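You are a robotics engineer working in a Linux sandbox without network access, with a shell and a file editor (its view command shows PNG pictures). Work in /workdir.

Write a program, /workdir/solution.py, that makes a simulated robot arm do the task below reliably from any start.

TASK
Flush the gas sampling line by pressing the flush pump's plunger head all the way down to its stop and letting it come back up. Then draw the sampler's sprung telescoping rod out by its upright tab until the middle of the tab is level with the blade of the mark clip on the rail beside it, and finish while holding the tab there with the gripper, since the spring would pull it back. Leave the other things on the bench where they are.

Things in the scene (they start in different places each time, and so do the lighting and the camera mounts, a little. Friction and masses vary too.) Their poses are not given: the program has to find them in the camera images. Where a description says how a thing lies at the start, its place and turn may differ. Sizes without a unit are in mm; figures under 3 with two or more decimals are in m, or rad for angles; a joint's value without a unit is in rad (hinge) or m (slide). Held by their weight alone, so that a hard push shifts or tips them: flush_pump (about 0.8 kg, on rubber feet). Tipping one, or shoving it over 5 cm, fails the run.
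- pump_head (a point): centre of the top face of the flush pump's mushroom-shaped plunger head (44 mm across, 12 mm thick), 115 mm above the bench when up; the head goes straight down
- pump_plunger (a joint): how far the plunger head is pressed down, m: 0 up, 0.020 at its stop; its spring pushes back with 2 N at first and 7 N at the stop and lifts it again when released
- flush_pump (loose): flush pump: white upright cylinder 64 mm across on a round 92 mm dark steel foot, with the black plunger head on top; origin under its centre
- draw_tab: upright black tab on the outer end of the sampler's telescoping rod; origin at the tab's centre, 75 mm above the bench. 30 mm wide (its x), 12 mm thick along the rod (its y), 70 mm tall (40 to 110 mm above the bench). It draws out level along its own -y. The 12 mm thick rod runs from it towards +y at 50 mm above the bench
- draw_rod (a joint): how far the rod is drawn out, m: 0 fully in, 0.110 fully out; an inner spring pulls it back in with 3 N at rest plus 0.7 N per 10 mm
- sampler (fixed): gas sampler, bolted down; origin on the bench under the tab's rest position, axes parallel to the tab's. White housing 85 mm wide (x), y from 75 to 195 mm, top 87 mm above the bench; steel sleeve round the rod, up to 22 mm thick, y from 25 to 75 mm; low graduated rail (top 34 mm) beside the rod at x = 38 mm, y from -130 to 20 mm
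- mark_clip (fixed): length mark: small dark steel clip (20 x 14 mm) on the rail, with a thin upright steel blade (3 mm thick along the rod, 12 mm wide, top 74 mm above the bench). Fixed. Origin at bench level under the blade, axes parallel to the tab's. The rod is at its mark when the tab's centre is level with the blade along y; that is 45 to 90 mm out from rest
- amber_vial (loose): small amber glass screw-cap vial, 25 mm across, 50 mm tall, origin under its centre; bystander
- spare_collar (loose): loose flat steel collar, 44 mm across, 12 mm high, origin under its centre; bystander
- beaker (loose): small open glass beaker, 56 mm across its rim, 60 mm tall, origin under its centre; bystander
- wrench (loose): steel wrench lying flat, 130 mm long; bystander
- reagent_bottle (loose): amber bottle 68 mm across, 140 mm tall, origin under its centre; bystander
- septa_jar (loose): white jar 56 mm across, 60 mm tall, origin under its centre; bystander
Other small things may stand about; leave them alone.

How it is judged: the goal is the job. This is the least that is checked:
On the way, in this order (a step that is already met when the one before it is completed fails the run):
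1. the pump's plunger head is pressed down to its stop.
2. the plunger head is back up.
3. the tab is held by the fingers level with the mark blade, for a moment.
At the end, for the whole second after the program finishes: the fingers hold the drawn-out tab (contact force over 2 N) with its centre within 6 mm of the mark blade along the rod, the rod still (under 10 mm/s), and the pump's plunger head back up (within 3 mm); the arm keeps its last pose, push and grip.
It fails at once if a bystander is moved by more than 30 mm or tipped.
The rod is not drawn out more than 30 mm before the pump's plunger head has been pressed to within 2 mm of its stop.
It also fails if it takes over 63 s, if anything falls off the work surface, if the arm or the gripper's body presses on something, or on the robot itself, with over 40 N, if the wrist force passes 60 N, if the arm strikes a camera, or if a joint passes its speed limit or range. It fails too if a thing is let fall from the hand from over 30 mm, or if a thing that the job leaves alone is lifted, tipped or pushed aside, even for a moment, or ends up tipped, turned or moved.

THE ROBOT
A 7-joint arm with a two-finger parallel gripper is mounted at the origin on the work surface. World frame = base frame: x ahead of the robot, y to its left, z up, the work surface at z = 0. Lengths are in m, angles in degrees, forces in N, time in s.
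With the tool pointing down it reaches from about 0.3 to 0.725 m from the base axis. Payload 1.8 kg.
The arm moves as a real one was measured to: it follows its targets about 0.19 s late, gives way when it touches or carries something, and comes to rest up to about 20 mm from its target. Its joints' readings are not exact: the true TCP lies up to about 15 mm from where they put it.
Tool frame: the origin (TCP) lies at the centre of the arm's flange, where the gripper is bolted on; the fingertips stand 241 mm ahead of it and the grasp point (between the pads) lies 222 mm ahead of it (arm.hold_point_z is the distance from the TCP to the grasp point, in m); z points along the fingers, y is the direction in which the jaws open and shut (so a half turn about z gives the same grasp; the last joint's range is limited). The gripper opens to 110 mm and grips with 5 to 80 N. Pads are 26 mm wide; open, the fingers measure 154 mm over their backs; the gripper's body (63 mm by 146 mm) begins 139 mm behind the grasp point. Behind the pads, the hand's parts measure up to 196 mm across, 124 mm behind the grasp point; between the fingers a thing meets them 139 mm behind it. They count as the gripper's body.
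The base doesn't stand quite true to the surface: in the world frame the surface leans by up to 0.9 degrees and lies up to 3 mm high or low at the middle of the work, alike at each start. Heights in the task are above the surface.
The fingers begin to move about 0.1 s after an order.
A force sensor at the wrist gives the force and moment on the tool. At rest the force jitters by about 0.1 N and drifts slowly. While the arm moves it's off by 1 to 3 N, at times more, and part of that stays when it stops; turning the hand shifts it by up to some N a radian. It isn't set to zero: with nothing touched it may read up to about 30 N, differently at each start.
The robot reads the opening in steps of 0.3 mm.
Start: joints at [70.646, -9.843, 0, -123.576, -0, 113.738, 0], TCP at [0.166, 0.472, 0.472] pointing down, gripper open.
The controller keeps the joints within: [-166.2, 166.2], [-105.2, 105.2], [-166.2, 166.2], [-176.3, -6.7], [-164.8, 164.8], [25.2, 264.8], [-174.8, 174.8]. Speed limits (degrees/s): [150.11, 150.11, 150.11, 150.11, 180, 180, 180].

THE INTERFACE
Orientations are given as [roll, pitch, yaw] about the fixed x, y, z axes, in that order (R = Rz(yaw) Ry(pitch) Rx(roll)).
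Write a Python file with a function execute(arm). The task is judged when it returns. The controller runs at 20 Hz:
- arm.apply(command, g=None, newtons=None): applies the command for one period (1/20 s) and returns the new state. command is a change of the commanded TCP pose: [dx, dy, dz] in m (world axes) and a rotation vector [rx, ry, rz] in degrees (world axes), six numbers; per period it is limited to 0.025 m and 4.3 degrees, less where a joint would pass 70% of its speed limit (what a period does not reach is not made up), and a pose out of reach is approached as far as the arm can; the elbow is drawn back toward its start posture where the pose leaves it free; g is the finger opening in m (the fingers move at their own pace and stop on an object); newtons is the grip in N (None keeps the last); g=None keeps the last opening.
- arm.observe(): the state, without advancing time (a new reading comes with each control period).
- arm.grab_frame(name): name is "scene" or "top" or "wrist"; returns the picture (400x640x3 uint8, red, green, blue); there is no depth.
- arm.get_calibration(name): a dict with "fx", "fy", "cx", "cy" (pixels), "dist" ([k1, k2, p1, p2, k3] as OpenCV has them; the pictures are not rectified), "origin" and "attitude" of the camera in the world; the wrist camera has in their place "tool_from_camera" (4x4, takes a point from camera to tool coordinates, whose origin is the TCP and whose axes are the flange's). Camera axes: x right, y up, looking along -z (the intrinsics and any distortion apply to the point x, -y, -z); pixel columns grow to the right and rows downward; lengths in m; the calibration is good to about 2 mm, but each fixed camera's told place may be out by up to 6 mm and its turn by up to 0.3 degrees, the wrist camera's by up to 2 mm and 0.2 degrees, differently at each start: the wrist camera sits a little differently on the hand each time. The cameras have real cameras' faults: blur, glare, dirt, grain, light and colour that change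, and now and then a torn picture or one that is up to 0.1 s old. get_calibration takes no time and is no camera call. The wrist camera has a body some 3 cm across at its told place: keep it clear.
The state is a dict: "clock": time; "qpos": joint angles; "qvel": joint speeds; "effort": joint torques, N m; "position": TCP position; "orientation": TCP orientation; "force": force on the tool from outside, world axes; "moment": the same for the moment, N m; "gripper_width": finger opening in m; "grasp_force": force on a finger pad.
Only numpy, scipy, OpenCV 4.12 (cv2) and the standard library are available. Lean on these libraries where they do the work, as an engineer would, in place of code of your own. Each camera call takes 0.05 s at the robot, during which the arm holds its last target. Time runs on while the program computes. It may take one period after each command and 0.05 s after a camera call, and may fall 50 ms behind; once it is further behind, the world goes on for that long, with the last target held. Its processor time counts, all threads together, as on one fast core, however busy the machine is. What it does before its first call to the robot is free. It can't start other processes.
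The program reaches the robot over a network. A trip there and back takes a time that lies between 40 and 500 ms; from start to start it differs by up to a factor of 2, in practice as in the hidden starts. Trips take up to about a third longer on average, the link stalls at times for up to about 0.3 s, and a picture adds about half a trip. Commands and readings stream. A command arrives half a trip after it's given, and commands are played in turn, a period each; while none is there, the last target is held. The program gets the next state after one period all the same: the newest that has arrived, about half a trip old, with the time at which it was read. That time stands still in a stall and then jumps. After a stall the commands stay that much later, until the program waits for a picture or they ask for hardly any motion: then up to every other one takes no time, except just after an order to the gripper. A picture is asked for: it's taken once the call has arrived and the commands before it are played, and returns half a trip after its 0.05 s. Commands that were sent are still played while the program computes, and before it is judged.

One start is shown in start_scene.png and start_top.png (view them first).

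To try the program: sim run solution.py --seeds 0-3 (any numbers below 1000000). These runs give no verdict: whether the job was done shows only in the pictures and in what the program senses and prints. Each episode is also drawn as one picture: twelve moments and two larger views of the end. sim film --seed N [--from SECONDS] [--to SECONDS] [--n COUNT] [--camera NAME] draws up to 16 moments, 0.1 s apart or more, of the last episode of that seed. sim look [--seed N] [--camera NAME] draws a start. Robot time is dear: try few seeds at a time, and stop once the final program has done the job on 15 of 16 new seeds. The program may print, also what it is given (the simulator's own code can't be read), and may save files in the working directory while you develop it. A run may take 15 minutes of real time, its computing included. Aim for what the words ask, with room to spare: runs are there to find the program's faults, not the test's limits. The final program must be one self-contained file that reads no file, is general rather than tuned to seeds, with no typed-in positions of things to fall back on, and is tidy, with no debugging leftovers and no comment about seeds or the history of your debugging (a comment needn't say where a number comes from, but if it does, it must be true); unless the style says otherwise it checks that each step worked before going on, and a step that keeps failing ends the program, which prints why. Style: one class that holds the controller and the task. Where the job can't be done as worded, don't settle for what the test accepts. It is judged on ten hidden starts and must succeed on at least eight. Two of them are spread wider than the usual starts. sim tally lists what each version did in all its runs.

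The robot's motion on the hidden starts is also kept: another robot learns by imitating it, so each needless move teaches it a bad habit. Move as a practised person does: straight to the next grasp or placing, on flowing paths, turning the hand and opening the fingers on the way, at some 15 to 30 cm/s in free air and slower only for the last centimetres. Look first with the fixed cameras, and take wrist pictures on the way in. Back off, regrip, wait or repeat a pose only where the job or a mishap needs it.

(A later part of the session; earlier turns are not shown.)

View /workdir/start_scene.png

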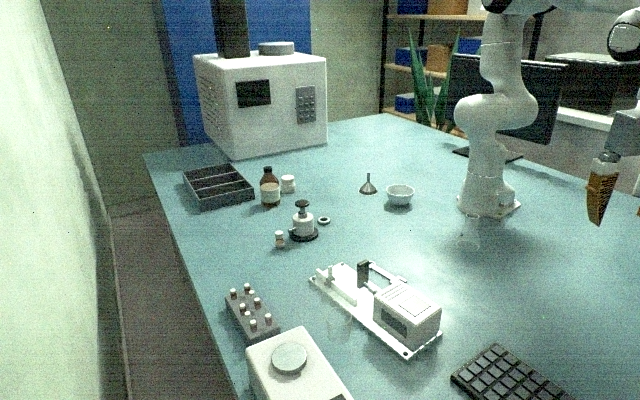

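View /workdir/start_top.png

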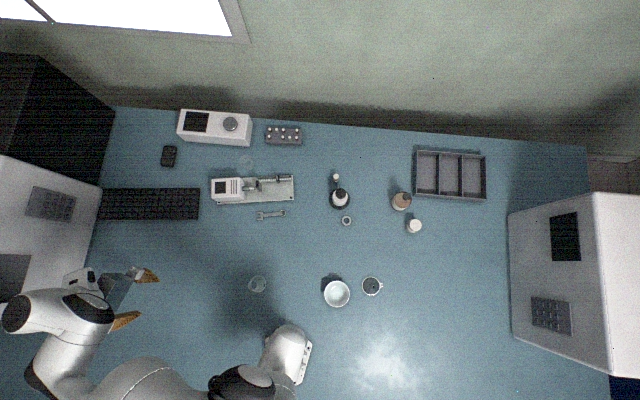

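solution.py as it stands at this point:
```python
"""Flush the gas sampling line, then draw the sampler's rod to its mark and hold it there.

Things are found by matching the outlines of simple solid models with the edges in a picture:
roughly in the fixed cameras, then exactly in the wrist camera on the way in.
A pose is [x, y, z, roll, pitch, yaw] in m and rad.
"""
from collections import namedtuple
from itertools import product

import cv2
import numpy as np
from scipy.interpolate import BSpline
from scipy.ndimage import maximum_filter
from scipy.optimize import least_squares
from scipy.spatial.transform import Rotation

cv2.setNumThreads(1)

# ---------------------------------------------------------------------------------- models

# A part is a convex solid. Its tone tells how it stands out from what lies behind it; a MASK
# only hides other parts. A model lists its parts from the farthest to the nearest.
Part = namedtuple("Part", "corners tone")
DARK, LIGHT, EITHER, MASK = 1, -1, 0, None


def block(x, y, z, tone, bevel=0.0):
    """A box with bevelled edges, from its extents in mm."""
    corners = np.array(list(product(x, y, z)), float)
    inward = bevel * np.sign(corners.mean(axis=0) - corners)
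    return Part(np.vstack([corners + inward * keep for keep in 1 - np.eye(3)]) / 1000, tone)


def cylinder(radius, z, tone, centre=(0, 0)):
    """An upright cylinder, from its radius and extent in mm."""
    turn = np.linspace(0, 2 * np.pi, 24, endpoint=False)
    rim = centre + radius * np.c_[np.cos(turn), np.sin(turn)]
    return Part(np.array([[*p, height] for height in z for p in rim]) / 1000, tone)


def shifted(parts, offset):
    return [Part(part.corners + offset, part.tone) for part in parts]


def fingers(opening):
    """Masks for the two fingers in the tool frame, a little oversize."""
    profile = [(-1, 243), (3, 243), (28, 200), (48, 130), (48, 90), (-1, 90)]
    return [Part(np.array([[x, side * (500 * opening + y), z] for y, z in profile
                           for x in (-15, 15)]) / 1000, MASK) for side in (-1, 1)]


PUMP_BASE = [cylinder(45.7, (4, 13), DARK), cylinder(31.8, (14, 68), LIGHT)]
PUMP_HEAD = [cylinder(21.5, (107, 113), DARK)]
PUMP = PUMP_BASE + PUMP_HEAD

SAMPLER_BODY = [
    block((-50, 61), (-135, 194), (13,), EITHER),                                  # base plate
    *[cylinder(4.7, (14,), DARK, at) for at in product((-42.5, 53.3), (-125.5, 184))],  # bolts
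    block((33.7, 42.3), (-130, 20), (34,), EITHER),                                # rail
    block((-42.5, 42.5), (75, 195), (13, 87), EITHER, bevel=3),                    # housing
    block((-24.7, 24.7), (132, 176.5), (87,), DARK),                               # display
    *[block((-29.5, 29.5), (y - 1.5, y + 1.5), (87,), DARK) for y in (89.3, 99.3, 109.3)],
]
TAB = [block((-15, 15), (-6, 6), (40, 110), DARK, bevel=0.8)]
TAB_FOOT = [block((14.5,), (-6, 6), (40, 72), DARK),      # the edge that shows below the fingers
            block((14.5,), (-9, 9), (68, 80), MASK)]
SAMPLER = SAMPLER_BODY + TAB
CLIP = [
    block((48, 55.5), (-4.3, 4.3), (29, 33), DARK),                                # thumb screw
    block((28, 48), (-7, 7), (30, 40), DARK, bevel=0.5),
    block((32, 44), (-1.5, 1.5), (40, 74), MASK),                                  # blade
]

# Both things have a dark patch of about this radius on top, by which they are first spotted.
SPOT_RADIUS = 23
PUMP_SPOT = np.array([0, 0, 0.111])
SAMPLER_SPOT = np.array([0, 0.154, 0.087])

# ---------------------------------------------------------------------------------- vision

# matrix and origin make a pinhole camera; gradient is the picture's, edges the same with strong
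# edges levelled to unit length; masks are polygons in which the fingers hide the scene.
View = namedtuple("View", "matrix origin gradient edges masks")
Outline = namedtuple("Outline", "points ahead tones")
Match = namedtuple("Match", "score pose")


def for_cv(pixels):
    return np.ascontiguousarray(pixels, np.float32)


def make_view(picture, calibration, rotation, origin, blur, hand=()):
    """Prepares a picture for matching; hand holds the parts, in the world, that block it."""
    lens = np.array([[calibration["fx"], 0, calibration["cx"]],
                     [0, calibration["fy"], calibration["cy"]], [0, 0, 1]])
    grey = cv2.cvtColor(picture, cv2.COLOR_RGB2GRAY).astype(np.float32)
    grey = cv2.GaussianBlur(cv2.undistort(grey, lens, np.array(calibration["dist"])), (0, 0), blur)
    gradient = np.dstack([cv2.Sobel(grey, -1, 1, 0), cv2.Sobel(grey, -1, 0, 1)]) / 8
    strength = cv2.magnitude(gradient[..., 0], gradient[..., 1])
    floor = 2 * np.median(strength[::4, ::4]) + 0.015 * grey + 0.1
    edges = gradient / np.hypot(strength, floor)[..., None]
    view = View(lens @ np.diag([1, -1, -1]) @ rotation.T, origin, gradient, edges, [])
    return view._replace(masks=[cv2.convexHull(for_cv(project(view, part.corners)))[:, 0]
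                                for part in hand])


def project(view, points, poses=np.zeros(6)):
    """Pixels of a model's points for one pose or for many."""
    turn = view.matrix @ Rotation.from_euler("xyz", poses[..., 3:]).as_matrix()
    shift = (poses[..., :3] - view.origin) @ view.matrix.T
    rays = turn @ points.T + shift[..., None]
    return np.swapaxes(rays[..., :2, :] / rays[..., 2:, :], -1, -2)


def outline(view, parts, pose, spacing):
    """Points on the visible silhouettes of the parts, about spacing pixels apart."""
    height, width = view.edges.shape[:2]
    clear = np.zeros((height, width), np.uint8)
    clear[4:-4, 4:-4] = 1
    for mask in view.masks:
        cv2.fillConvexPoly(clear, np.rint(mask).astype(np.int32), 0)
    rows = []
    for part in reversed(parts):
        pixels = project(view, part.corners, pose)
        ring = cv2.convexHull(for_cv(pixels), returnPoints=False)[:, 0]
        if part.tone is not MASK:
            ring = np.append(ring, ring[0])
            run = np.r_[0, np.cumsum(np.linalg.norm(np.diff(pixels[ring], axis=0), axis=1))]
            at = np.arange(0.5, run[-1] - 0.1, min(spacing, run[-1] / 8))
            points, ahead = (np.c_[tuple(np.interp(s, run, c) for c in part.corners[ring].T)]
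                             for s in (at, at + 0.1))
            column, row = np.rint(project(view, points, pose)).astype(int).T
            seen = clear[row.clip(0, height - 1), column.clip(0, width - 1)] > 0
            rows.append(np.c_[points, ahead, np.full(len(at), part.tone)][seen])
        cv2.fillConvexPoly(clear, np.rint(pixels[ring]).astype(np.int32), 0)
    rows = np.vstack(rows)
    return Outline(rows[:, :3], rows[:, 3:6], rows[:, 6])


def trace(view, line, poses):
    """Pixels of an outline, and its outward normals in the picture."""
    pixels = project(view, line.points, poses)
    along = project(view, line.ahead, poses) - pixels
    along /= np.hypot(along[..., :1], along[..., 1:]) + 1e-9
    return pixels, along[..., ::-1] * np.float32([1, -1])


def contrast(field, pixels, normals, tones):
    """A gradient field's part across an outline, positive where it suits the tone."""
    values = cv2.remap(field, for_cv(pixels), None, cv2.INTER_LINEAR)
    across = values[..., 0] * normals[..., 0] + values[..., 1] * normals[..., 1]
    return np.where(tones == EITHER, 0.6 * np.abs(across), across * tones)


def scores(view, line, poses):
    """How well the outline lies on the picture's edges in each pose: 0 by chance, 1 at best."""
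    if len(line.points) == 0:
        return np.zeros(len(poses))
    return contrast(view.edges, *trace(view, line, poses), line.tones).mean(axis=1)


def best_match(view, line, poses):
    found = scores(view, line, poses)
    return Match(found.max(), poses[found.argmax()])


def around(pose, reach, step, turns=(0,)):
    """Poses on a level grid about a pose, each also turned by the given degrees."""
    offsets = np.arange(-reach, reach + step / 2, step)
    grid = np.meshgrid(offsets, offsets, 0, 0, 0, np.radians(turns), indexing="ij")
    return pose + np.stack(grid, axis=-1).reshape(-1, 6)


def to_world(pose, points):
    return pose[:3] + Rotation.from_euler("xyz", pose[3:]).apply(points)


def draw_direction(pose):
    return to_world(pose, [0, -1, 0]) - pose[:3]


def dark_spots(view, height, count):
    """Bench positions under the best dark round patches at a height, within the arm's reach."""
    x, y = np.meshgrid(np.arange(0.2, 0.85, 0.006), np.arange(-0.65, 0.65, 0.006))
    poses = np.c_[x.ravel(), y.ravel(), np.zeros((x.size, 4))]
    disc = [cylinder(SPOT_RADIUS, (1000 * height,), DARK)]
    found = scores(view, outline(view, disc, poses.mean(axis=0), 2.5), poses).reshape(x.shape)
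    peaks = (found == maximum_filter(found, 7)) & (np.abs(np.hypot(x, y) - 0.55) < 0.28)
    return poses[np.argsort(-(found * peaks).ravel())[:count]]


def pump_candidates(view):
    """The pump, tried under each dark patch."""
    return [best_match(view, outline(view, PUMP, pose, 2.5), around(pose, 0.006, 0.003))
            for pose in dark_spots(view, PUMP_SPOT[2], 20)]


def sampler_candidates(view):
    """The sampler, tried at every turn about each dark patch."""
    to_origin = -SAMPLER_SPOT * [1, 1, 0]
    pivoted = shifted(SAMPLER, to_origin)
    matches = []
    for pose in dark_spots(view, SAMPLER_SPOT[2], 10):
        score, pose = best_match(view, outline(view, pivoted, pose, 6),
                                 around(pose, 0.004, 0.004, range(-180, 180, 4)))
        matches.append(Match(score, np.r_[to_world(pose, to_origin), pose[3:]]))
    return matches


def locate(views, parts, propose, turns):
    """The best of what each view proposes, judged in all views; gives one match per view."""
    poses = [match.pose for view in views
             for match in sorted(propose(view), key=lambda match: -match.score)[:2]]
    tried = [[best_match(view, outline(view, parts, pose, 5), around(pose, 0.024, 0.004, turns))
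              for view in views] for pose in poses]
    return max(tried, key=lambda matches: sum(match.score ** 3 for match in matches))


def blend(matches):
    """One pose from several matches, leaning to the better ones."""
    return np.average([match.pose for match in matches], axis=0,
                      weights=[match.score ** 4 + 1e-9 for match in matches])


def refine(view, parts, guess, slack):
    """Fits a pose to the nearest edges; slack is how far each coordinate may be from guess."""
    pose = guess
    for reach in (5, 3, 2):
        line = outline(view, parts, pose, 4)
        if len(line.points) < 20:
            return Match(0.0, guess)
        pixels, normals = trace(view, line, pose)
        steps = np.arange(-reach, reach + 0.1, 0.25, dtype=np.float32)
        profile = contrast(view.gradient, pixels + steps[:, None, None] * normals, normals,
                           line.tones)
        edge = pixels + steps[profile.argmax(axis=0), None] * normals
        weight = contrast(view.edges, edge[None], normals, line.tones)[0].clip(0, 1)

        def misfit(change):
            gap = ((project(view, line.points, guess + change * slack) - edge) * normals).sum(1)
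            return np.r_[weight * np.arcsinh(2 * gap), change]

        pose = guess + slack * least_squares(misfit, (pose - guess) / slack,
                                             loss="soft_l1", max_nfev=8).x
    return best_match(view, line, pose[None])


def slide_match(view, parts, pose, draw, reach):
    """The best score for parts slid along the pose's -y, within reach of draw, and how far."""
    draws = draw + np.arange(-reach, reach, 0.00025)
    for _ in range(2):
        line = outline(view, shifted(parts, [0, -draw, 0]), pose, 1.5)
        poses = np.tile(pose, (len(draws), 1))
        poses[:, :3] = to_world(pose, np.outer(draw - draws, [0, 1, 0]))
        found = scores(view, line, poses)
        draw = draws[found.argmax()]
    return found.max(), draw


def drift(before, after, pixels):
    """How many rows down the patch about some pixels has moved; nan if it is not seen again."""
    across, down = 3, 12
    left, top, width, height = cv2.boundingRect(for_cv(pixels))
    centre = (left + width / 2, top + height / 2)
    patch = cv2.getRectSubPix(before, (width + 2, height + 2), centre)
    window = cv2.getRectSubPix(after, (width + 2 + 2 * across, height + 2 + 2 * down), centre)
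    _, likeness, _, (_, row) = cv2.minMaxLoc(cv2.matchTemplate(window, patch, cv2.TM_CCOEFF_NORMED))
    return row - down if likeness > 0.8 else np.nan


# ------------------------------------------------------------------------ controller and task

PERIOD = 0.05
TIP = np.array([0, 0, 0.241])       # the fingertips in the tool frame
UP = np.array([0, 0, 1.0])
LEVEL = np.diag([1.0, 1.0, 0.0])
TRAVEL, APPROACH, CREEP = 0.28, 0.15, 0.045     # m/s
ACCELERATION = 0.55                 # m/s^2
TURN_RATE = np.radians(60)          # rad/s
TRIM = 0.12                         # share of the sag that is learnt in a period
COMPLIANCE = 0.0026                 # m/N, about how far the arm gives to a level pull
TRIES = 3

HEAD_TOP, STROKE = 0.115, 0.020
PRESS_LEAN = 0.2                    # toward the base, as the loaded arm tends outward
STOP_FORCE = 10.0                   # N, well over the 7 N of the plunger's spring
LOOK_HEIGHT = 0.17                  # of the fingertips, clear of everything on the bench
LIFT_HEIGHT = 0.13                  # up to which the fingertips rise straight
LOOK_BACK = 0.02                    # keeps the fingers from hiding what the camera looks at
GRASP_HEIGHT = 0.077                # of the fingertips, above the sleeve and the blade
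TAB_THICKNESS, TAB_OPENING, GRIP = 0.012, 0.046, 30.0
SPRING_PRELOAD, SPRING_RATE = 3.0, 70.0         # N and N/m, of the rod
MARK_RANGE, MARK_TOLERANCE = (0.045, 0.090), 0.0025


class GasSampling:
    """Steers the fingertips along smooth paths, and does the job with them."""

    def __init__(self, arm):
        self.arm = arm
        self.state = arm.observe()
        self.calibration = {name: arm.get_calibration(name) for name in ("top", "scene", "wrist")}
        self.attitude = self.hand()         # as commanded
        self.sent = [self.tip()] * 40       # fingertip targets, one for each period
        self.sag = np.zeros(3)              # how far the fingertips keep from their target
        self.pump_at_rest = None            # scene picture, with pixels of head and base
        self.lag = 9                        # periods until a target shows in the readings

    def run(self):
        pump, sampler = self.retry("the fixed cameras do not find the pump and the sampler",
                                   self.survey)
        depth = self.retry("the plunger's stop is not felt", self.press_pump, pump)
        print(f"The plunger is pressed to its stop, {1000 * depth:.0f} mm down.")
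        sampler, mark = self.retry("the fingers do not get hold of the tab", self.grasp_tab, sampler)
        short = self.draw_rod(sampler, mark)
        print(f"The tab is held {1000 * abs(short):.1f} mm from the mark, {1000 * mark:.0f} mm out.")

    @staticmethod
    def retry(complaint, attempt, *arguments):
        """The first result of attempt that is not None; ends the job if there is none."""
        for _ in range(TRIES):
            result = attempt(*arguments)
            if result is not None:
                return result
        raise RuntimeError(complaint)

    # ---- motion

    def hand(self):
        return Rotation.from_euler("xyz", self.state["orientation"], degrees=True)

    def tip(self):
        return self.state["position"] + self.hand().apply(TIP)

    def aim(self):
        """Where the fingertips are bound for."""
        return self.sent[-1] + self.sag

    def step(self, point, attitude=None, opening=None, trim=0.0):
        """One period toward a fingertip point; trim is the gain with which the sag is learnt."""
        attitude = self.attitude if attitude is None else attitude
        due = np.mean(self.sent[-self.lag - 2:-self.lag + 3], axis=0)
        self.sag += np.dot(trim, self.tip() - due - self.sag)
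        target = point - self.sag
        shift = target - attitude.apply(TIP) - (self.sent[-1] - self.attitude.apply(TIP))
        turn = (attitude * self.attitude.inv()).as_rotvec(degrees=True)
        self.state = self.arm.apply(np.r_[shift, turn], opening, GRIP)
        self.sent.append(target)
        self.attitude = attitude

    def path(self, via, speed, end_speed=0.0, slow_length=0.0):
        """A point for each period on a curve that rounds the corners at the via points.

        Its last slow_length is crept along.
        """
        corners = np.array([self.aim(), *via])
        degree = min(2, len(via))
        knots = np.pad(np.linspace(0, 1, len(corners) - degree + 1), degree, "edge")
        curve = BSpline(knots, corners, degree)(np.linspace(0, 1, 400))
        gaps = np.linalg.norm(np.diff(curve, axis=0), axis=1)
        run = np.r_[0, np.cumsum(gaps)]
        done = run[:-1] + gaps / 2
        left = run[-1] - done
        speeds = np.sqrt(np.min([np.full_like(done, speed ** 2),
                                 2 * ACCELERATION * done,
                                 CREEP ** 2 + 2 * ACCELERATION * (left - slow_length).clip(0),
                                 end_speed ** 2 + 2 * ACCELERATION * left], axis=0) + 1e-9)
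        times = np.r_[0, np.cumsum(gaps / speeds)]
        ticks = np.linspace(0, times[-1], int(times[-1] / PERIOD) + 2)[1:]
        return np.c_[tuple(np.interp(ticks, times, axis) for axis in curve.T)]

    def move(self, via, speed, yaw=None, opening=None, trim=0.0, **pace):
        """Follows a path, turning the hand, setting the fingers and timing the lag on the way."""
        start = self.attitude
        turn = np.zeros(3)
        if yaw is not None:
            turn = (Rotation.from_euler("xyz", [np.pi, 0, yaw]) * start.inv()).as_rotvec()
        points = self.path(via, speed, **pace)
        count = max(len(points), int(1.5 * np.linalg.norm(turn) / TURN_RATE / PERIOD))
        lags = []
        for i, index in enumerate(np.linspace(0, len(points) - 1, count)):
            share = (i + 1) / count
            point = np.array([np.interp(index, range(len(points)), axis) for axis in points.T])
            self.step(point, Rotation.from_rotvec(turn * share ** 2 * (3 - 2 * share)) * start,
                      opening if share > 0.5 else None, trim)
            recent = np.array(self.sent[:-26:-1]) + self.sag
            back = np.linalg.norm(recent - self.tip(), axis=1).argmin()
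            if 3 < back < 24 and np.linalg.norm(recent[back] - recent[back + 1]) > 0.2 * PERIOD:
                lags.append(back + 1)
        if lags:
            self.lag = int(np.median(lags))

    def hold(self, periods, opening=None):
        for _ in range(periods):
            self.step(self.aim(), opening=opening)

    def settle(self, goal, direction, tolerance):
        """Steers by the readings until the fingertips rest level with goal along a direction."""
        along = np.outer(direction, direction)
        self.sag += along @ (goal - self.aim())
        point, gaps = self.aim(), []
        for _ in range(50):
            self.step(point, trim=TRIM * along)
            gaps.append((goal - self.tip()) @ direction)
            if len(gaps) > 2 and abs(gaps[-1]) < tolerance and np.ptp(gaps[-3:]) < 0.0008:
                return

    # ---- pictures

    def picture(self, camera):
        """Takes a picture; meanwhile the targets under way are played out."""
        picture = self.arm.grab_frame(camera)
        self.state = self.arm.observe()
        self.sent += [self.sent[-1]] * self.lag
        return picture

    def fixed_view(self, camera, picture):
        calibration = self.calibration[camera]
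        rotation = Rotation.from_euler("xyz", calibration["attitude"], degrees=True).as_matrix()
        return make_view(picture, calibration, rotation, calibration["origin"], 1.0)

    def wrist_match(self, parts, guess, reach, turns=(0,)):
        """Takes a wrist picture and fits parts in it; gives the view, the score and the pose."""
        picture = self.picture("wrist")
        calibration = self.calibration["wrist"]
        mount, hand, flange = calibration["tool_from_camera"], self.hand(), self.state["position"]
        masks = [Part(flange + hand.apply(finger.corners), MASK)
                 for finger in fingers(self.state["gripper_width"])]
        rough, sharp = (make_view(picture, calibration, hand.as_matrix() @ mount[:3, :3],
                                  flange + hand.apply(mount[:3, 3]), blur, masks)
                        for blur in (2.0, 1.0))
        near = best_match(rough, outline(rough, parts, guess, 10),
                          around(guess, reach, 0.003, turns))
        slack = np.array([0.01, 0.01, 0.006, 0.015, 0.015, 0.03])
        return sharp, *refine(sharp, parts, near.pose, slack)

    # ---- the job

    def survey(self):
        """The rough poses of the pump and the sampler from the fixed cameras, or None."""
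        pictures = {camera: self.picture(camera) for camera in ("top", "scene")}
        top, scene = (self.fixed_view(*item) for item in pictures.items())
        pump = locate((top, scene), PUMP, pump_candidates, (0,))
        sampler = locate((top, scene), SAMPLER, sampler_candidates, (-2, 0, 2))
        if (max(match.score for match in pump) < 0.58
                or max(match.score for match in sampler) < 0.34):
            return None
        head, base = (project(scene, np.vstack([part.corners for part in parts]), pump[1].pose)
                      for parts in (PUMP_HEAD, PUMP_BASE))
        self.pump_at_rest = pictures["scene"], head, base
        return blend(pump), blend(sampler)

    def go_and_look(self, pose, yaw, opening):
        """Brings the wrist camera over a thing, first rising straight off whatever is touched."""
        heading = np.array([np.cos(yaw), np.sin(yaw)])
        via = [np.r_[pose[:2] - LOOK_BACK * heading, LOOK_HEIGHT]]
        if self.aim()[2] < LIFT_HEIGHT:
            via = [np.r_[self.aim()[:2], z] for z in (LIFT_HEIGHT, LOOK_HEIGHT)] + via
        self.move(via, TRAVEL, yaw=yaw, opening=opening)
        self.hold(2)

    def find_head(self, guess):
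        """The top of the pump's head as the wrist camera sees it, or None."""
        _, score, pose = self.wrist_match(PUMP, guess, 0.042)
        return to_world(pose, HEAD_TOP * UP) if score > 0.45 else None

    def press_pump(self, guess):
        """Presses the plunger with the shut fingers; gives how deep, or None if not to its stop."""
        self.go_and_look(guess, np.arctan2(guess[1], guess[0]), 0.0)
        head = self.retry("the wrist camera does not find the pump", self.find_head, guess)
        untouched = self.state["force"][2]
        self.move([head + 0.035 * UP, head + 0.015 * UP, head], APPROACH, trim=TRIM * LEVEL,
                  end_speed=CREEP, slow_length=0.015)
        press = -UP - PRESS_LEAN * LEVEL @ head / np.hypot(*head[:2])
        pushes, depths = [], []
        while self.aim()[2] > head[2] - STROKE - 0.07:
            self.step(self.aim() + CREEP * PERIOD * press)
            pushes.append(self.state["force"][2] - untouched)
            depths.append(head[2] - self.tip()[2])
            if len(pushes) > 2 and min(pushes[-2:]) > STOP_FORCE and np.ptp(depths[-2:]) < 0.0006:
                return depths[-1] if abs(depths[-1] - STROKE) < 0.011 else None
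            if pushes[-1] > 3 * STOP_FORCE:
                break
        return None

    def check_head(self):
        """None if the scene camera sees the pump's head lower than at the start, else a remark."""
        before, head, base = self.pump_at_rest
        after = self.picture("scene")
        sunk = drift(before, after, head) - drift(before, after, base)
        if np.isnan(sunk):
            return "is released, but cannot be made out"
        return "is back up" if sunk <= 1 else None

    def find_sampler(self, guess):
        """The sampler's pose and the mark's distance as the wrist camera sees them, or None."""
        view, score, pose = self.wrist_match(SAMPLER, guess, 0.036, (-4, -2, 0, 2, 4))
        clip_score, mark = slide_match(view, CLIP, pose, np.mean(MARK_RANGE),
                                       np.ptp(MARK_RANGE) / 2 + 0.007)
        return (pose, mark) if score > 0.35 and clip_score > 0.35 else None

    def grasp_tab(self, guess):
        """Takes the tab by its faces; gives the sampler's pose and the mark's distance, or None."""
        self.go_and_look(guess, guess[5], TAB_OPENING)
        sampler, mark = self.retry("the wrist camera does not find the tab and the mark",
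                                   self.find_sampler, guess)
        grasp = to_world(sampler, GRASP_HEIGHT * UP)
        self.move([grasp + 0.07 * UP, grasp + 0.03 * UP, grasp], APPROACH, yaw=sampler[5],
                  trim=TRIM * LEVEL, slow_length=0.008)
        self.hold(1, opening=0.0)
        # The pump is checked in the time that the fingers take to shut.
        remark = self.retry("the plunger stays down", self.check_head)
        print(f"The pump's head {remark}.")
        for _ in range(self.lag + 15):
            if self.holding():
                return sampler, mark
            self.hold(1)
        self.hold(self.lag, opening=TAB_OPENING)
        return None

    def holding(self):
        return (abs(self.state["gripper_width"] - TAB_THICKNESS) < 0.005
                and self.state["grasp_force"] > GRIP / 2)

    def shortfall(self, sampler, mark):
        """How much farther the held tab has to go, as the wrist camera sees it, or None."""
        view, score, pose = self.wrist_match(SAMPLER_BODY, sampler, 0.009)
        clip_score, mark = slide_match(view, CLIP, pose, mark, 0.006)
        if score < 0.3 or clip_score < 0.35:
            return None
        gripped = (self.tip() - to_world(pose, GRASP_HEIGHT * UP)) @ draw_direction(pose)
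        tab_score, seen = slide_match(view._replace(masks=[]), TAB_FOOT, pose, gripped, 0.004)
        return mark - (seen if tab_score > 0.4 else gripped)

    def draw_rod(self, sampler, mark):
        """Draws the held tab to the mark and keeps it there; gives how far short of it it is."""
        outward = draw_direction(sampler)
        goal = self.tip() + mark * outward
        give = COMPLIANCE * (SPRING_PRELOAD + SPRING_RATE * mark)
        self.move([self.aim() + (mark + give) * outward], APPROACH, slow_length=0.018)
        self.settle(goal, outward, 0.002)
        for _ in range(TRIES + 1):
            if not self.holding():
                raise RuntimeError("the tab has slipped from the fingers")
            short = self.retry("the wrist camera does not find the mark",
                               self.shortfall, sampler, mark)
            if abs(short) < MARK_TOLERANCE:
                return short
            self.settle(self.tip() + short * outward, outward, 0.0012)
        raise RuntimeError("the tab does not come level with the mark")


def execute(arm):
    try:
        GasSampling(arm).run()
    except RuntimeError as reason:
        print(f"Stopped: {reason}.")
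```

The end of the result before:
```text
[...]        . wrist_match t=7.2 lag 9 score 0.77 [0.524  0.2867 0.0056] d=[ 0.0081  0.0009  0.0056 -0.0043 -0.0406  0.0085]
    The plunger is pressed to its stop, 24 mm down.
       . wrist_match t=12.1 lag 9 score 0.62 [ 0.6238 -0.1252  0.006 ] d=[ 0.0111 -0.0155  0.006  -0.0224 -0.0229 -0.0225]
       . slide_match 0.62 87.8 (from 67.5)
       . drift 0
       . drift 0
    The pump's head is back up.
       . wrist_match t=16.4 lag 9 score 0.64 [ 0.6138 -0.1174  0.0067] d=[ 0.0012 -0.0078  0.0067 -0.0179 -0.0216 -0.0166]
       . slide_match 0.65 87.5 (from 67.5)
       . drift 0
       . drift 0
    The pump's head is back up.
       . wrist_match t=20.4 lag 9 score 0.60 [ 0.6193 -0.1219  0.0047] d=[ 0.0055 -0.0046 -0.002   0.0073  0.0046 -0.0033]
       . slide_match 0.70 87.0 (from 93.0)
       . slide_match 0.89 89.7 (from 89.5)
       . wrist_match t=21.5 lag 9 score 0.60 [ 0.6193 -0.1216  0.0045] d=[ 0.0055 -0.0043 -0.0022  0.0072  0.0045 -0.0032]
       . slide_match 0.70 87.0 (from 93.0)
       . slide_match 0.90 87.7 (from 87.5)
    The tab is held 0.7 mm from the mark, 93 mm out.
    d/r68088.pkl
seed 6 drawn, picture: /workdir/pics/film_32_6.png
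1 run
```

```bash
cd /workdir; sed -i 's/clear of everything on the bench/above the things around the job/; s/in each pose: 0 by chance, 1 at best/in each pose; 1 is the best/' solution.py; sim run solution.py --seeds 1000-1003; sim run solution.py --seeds 1004-1007
```

```text
seed 1000: ran (17.33 s, 0.65 s of it while the program computed)
  peaks (forces smoothed over 0.04 s; joint_speed as a share of its limit): {'wrist_N': 22.09, 'joint_speed': 0.15}
  printed:
    The plunger is pressed to its stop, 19 mm down.
    The pump's head is back up.
    The tab is held 1.8 mm from the mark, 76 mm out.
seed 1001: ran (13.15 s, 0.68 s of it while the program computed)
  peaks (forces smoothed over 0.04 s; joint_speed as a share of its limit): {'wrist_N': 18.87, 'joint_speed': 0.24}
  printed:
    The plunger is pressed to its stop, 20 mm down.
    The pump's head is back up.
    The tab is held 2.0 mm from the mark, 72 mm out.
seed 1002: ran (16.18 s, 0.67 s of it while the program computed)
  peaks (forces smoothed over 0.04 s; joint_speed as a share of its limit): {'wrist_N': 21.63, 'joint_speed': 0.25}
  printed:
    The plunger is pressed to its stop, 21 mm down.
    The pump's head is back up.
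    The tab is held 0.3 mm from the mark, 49 mm out.
seed 1003: ran (12.89 s, 0.68 s of it while the program computed)
  peaks (forces smoothed over 0.04 s; joint_speed as a share of its limit): {'wrist_N': 20.41, 'joint_speed': 0.22}
  printed:
    The plunger is pressed to its stop, 19 mm down.
    The pump's head is back up.
    The tab is held 1.1 mm from the mark, 79 mm out.
seed 1000 drawn, picture: /workdir/pics/film_36_1000.png
seed 1001 drawn, picture: /workdir/pics/film_36_1001.png
seed 1002 drawn, picture: /workdir/pics/film_36_1002.png
seed 1003 drawn, picture: /workdir/pics/film_36_1003.png
4 run
seed 1004: ran (14.22 s, 0.7 s of it while the program computed)
  peaks (forces smoothed over 0.04 s; joint_speed as a share of its limit): {'wrist_N': 21.28, 'joint_speed': 0.23}
  printed:
    The plunger is pressed to its stop, 21 mm down.
    The pump's head is back up.
    The tab is held 2.3 mm from the mark, 55 mm out.
seed 1005: ran (13.58 s, 0.74 s of it while the program computed)
  peaks (forces smoothed over 0.04 s; joint_speed as a share of its limit): {'wrist_N': 21.43, 'joint_speed': 0.17}
  printed:
    The plunger is pressed to its stop, 21 mm down.
    The pump's head is back up.
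    The tab is held 2.4 mm from the mark, 48 mm out.
seed 1006: ran (16.05 s, 0.7 s of it while the program computed)
  peaks (forces smoothed over 0.04 s; joint_speed as a share of its limit): {'wrist_N': 22.92, 'joint_speed': 0.19}
  printed:
    The plunger is pressed to its stop, 18 mm down.
    The pump's head is back up.
    The tab is held 1.6 mm from the mark, 61 mm out.
seed 1007: ran (15.42 s, 0.68 s of it while the program computed)
  peaks (forces smoothed over 0.04 s; joint_speed as a share of its limit): {'wrist_N': 20.85, 'joint_speed': 0.26}
  printed:
    The plunger is pressed to its stop, 18 mm down.
    The pump's head is back up.
    The tab is held 0.8 mm from the mark, 64 mm out.
seed 1004 drawn, picture: /workdir/pics/film_40_1004.png
seed 1005 drawn, picture: /workdir/pics/film_40_1005.png
seed 1006 drawn, picture: /workdir/pics/film_40_1006.png
seed 1007 drawn, picture: /workdir/pics/film_40_1007.png
4 run
```

```bash
cd /workdir; sim run solution.py --seeds 1008-1011 | grep -v drawn; sim run solution.py --seeds 1012-1015 | grep -v drawn
python3 - <<'E'
import cv2,glob,numpy as np
W=[];S=[]
for s in range(1000,1016):
    im=cv2.imread(glob.glob(f'/workdir/pics/film_*_{s}.png')[0])
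    w=cv2.resize(im[800:1000,230:450],None,fx=2,fy=2);cv2.putText(w,str(s),(5,25),0,.8,(0,0,255),2);W.append(w)
    a=cv2.resize(im[70:215,40:240],None,fx=2.2,fy=2.2);b=cv2.resize(im[450+70:450+215,940:1140],None,fx=2.2,fy=2.2)
    d=cv2.addWeighted(b,1,b,0,0);d[...,2]=cv2.cvtColor(a,cv2.COLOR_BGR2GRAY);d[...,0]=d[...,1]=cv2.cvtColor(b,cv2.COLOR_BGR2GRAY);S.append(d)
cv2.imwrite('/workdir/m.png',np.vstack([np.hstack(W[i:i+4]) for i in range(0,16,4)]))
cv2.imwrite('/workdir/m2.png',np.vstack([np.hstack(S[i:i+4]) for i in range(0,16,4)]))
E
sim tally
```

View /workdir/m.png

View /workdir/m2.png

```text
seed 1008: ran (13.83 s, 0.74 s of it while the program computed)
  peaks (forces smoothed over 0.04 s; joint_speed as a share of its limit): {'wrist_N': 21.59, 'joint_speed': 0.22}
  printed:
    The plunger is pressed to its stop, 21 mm down.
    The pump's head is released, but cannot be made out.
    The tab is held 0.5 mm from the mark, 82 mm out.
seed 1009: ran (13.17 s, 0.74 s of it while the program computed)
  peaks (forces smoothed over 0.04 s; joint_speed as a share of its limit): {'wrist_N': 18.9, 'joint_speed': 0.23}
  printed:
    The plunger is pressed to its stop, 19 mm down.
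    The pump's head is back up.
    The tab is held 1.4 mm from the mark, 49 mm out.
seed 1010: ran (13.6 s, 0.67 s of it while the program computed)
  peaks (forces smoothed over 0.04 s; joint_speed as a share of its limit): {'wrist_N': 20.43, 'joint_speed': 0.22}
  printed:
    The plunger is pressed to its stop, 18 mm down.
    The pump's head is back up.
    The tab is held 2.3 mm from the mark, 79 mm out.
seed 1011: ran (15.4 s, 0.68 s of it while the program computed)
  peaks (forces smoothed over 0.04 s; joint_speed as a share of its limit): {'wrist_N': 20.26, 'joint_speed': 0.22}
  printed:
    The plunger is pressed to its stop, 20 mm down.
    The pump's head is back up.
    The tab is held 0.6 mm from the mark, 89 mm out.
4 run
seed 1012: ran (13.3 s, 0.71 s of it while the program computed)
  peaks (forces smoothed over 0.04 s; joint_speed as a share of its limit): {'wrist_N': 22.15, 'joint_speed': 0.15}
  printed:
    The plunger is pressed to its stop, 20 mm down.
    The pump's head is back up.
    The tab is held 2.4 mm from the mark, 58 mm out.
seed 1013: ran (12.92 s, 0.7 s of it while the program computed)
  peaks (forces smoothed over 0.04 s; joint_speed as a share of its limit): {'wrist_N': 19.83, 'joint_speed': 0.21}
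  printed:
    The plunger is pressed to its stop, 20 mm down.
    The pump's head is back up.
    The tab is held 0.9 mm from the mark, 48 mm out.
seed 1014: ran (15.24 s, 0.69 s of it while the program computed)
  peaks (forces smoothed over 0.04 s; joint_speed as a share of its limit): {'wrist_N': 24.6, 'joint_speed': 0.21}
  printed:
    The plunger is pressed to its stop, 19 mm down.
    The pump's head is back up.
    The tab is held 0.0 mm from the mark, 57 mm out.
seed 1015: ran (15.72 s, 0.67 s of it while the program computed)
  peaks (forces smoothed over 0.04 s; joint_speed as a share of its limit): {'wrist_N': 22.71, 'joint_speed': 0.24}
  printed:
    The plunger is pressed to its stop, 19 mm down.
    The pump's head is back up.
    The tab is held 0.9 mm from the mark, 80 mm out.
4 run
version 1, probe.py: 1 runs, on seeds 0; peak wrist force 0 N, highest fall 0 mm, largest shift of a thing to be left alone 0 mm
version 2, probe.py: 1 runs, on seeds 0; peak wrist force 1 N, highest fall 0 mm, largest shift of a thing to be left alone 0 mm
version 3, probe.py: 20 runs, on seeds 0-19; peak wrist force 0 N, highest fall 0 mm, largest shift of a thing to be left alone 0 mm
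version 4, dev.py: 1 runs, on seeds 0; peak wrist force 19 N, highest fall 0 mm, largest shift of a thing to be left alone 0 mm
version 5, dev.py: 4 runs, on seeds 8-10,13; peak wrist force 26 N, highest fall 0 mm, largest shift of a thing to be left alone 0 mm
version 6, dev.py: 4 runs, on seeds 1-4; peak wrist force 19 N, highest fall 0 mm, largest shift of a thing to be left alone 0 mm
version 7, dev.py: 1 runs, on seeds 6; peak wrist force 21 N, highest fall 0 mm, largest shift of a thing to be left alone 0 mm
version 8, solution.py as it stands: 16 runs, on seeds 1000-1015; peak wrist force 25 N, highest fall 0 mm, largest shift of a thing to be left alone 0 mm
```

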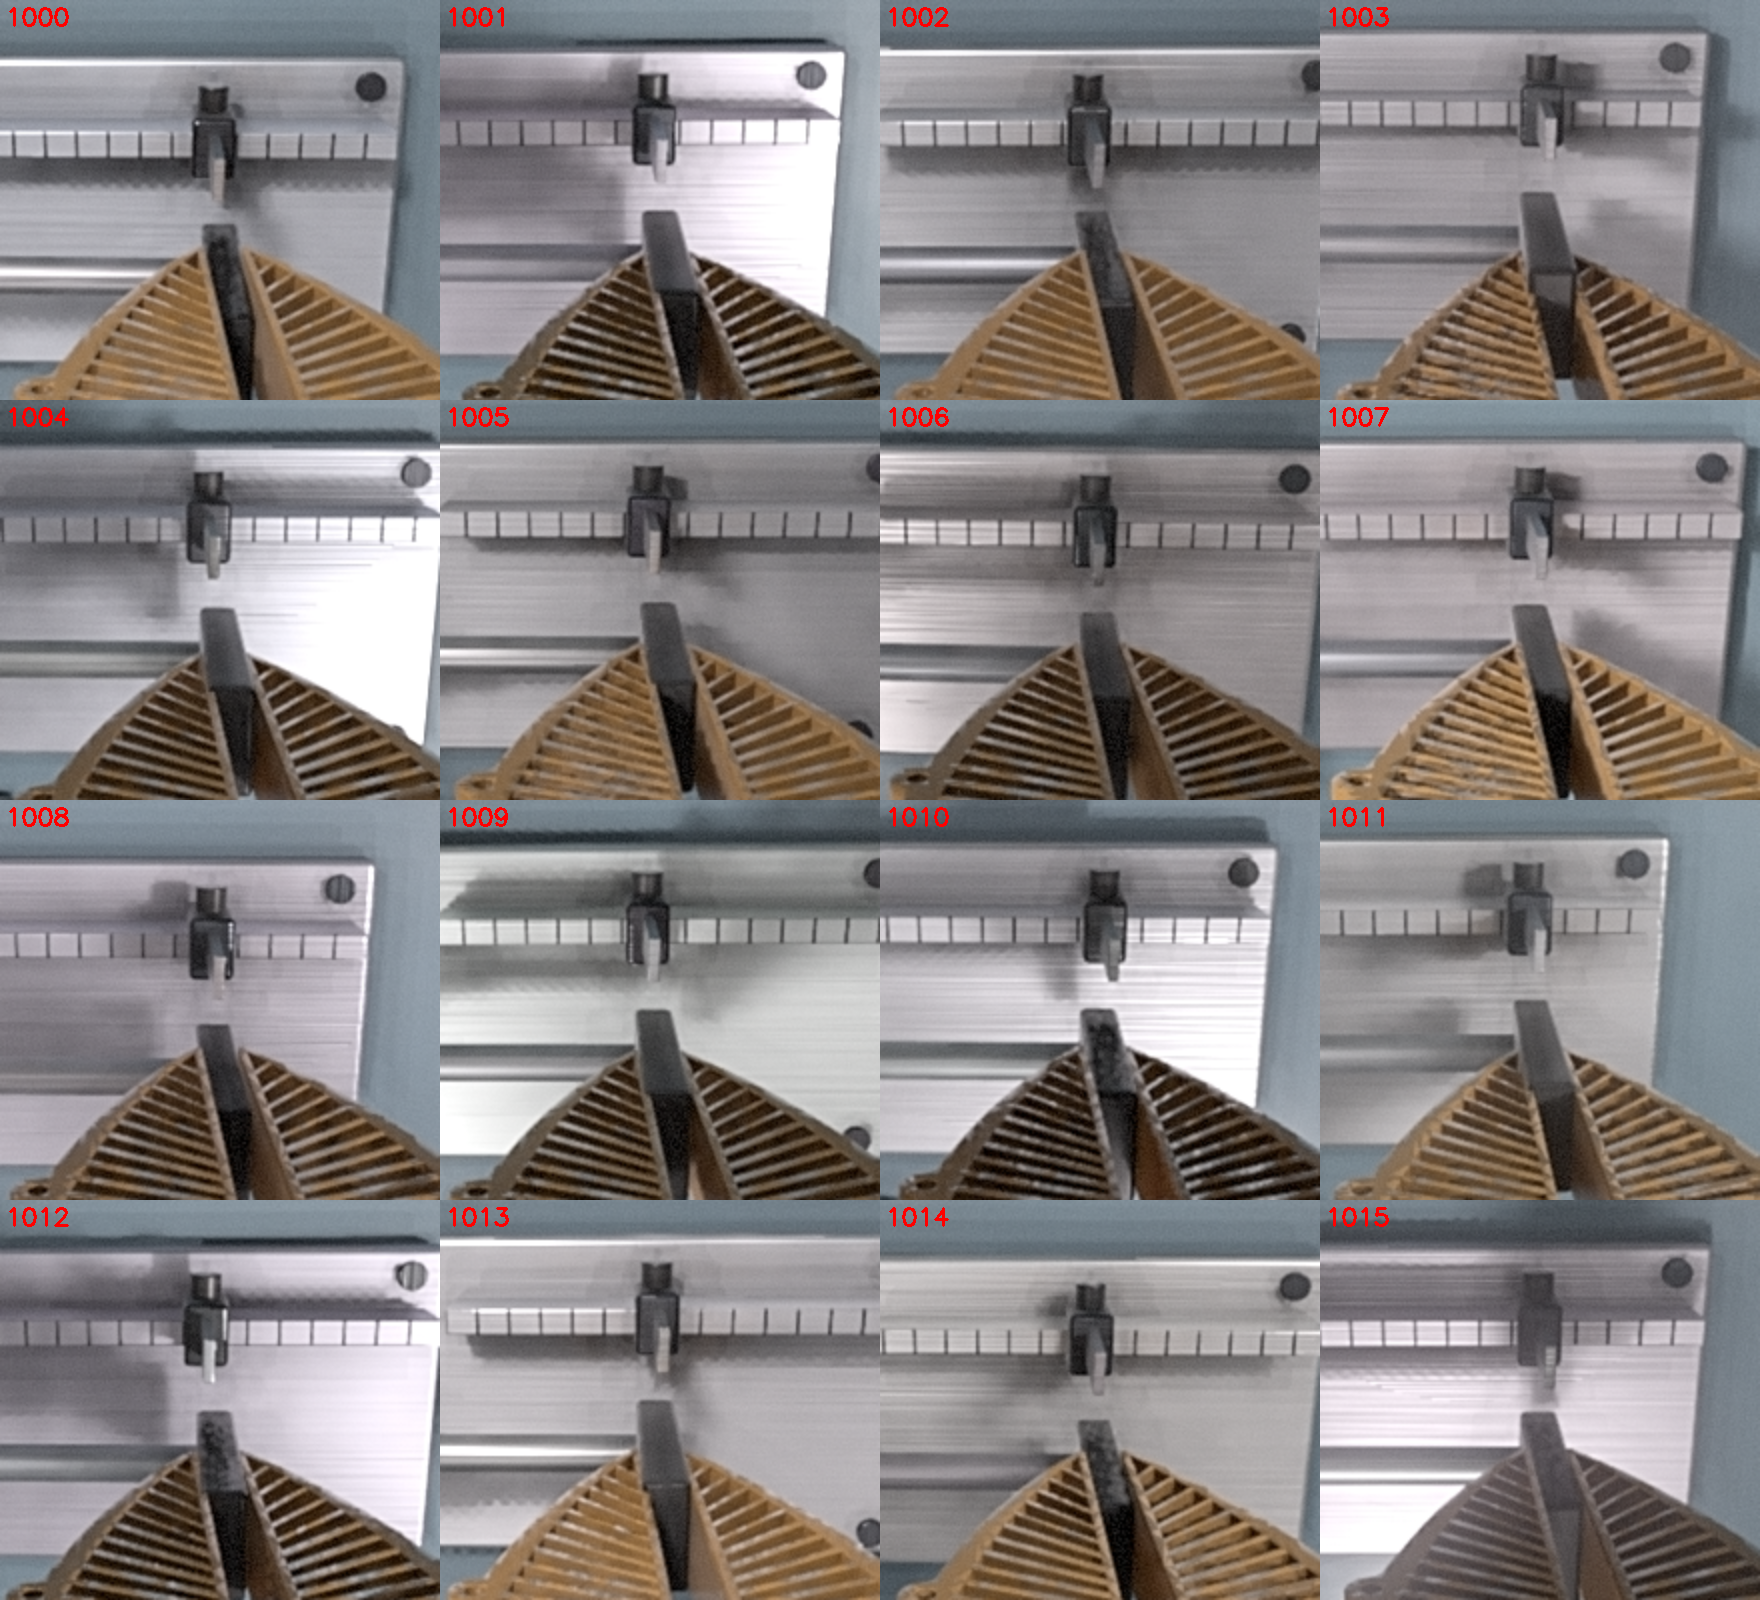

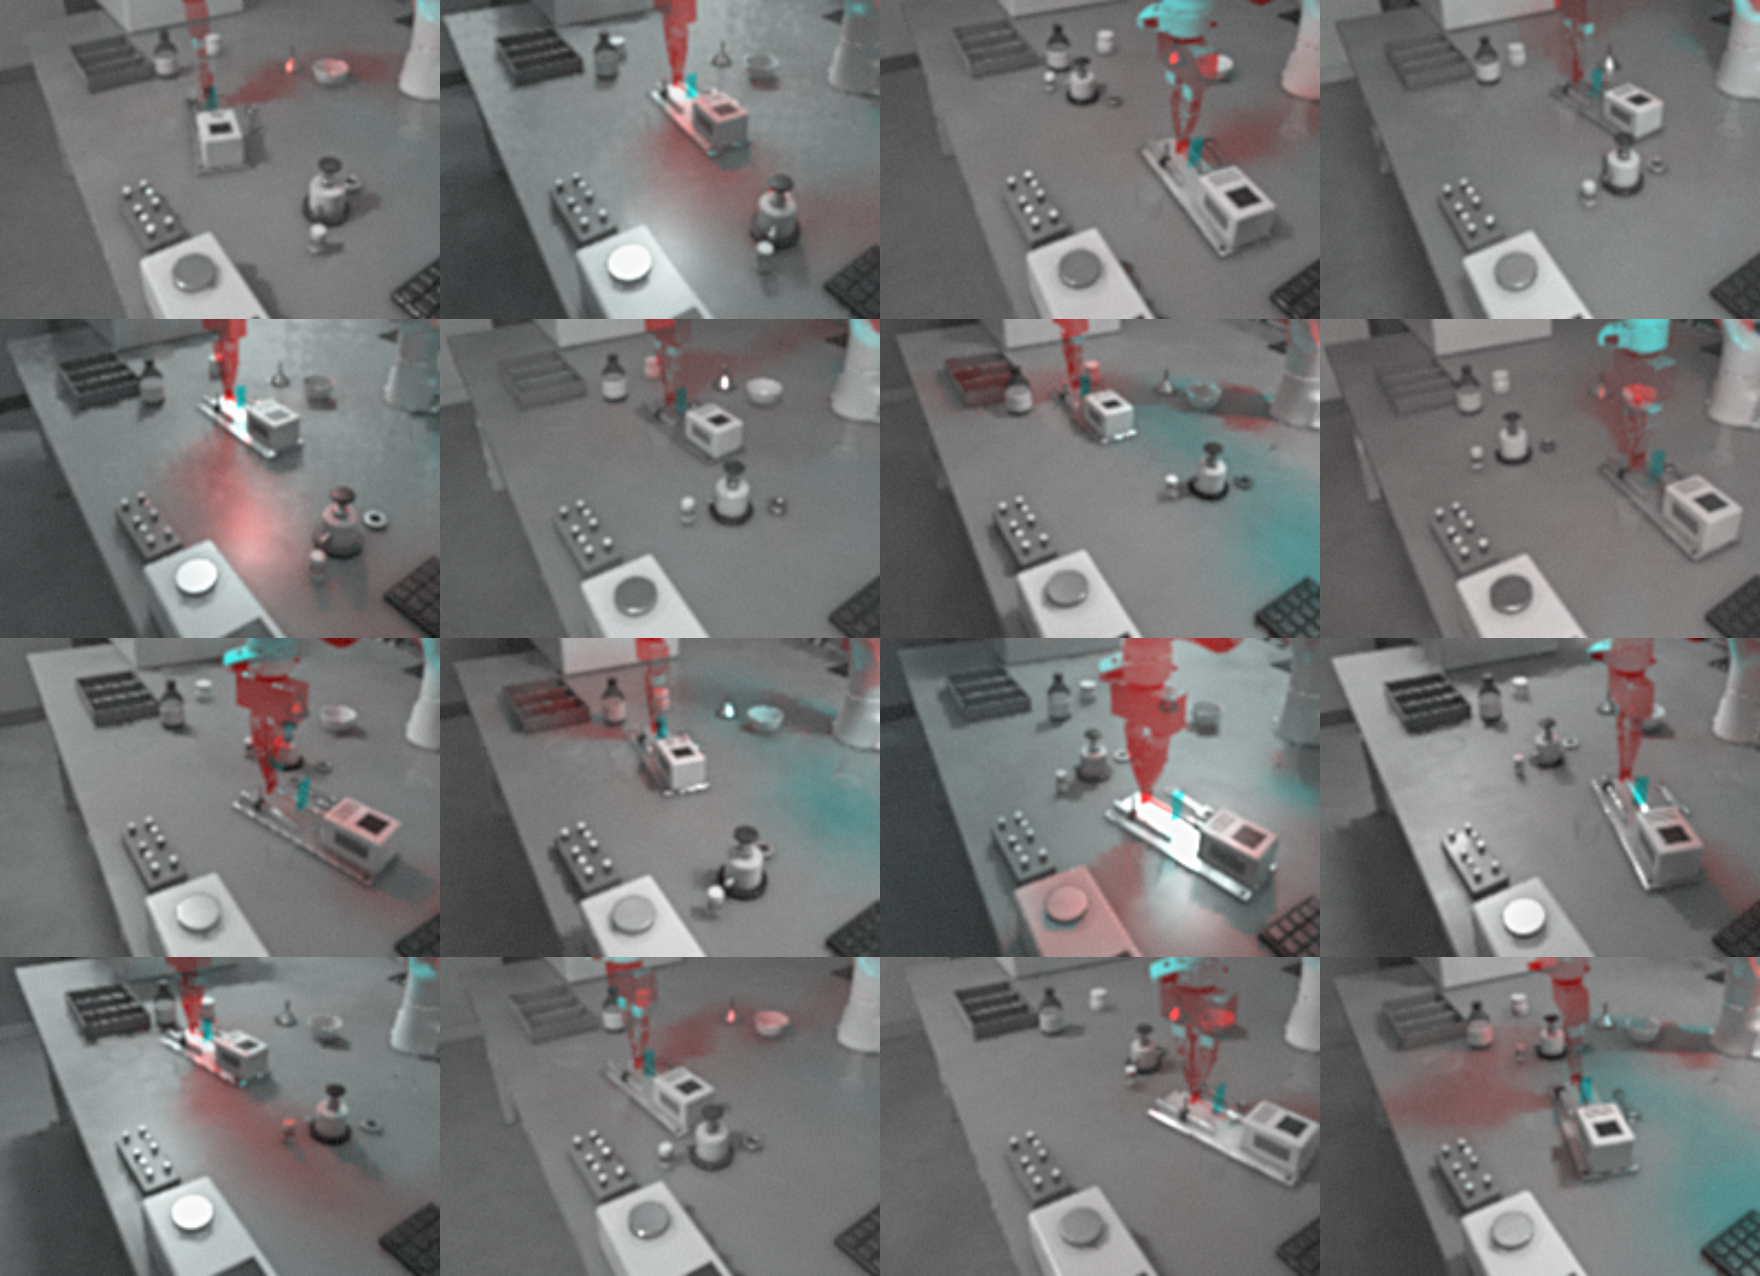

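```bash
cd /workdir; sim film --seed 1008 --from 4 --to 9.5 --n 12 --camera scene | tee f.txt; cp $(grep -o '/workdir/pics/[^ ]*png' f.txt | tail -1) m.png; mkdir -p dev; mv *.py dev/; mv dev/solution.py .; mv d old f.txt m2.png dev/; ls
```

View /workdir/m.png

```text
picture: /workdir/pics/part_0_1008.png
dev
m.png
pics
solution.py
start_scene.png
start_top.png
```

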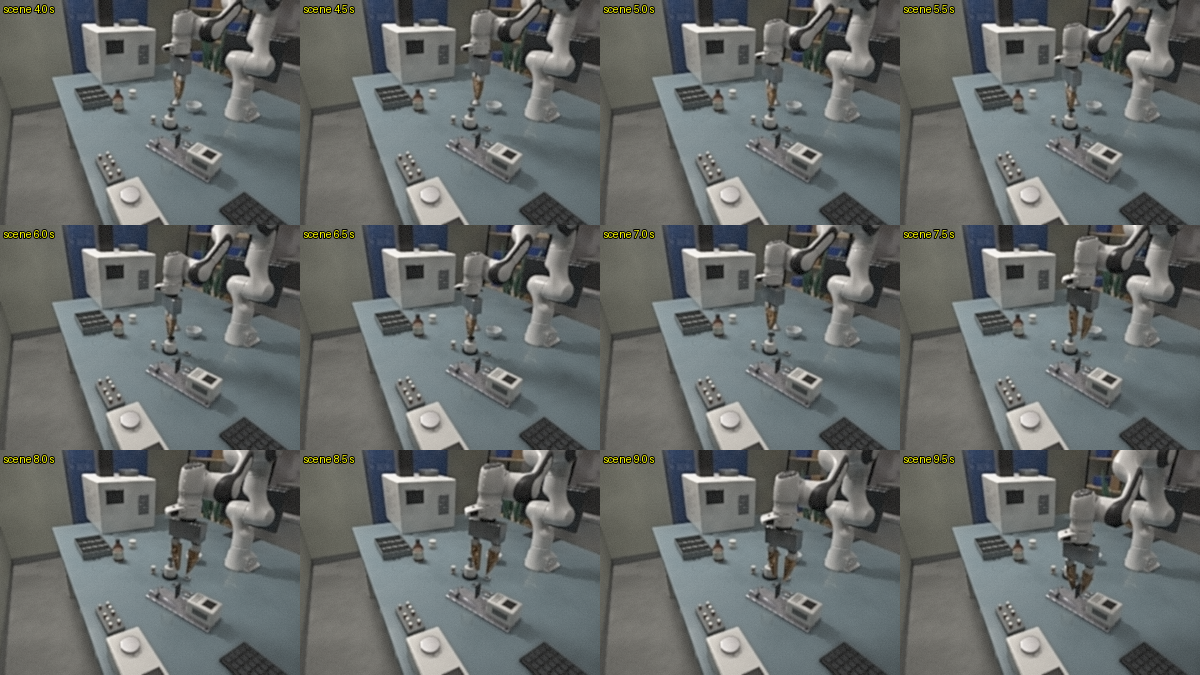

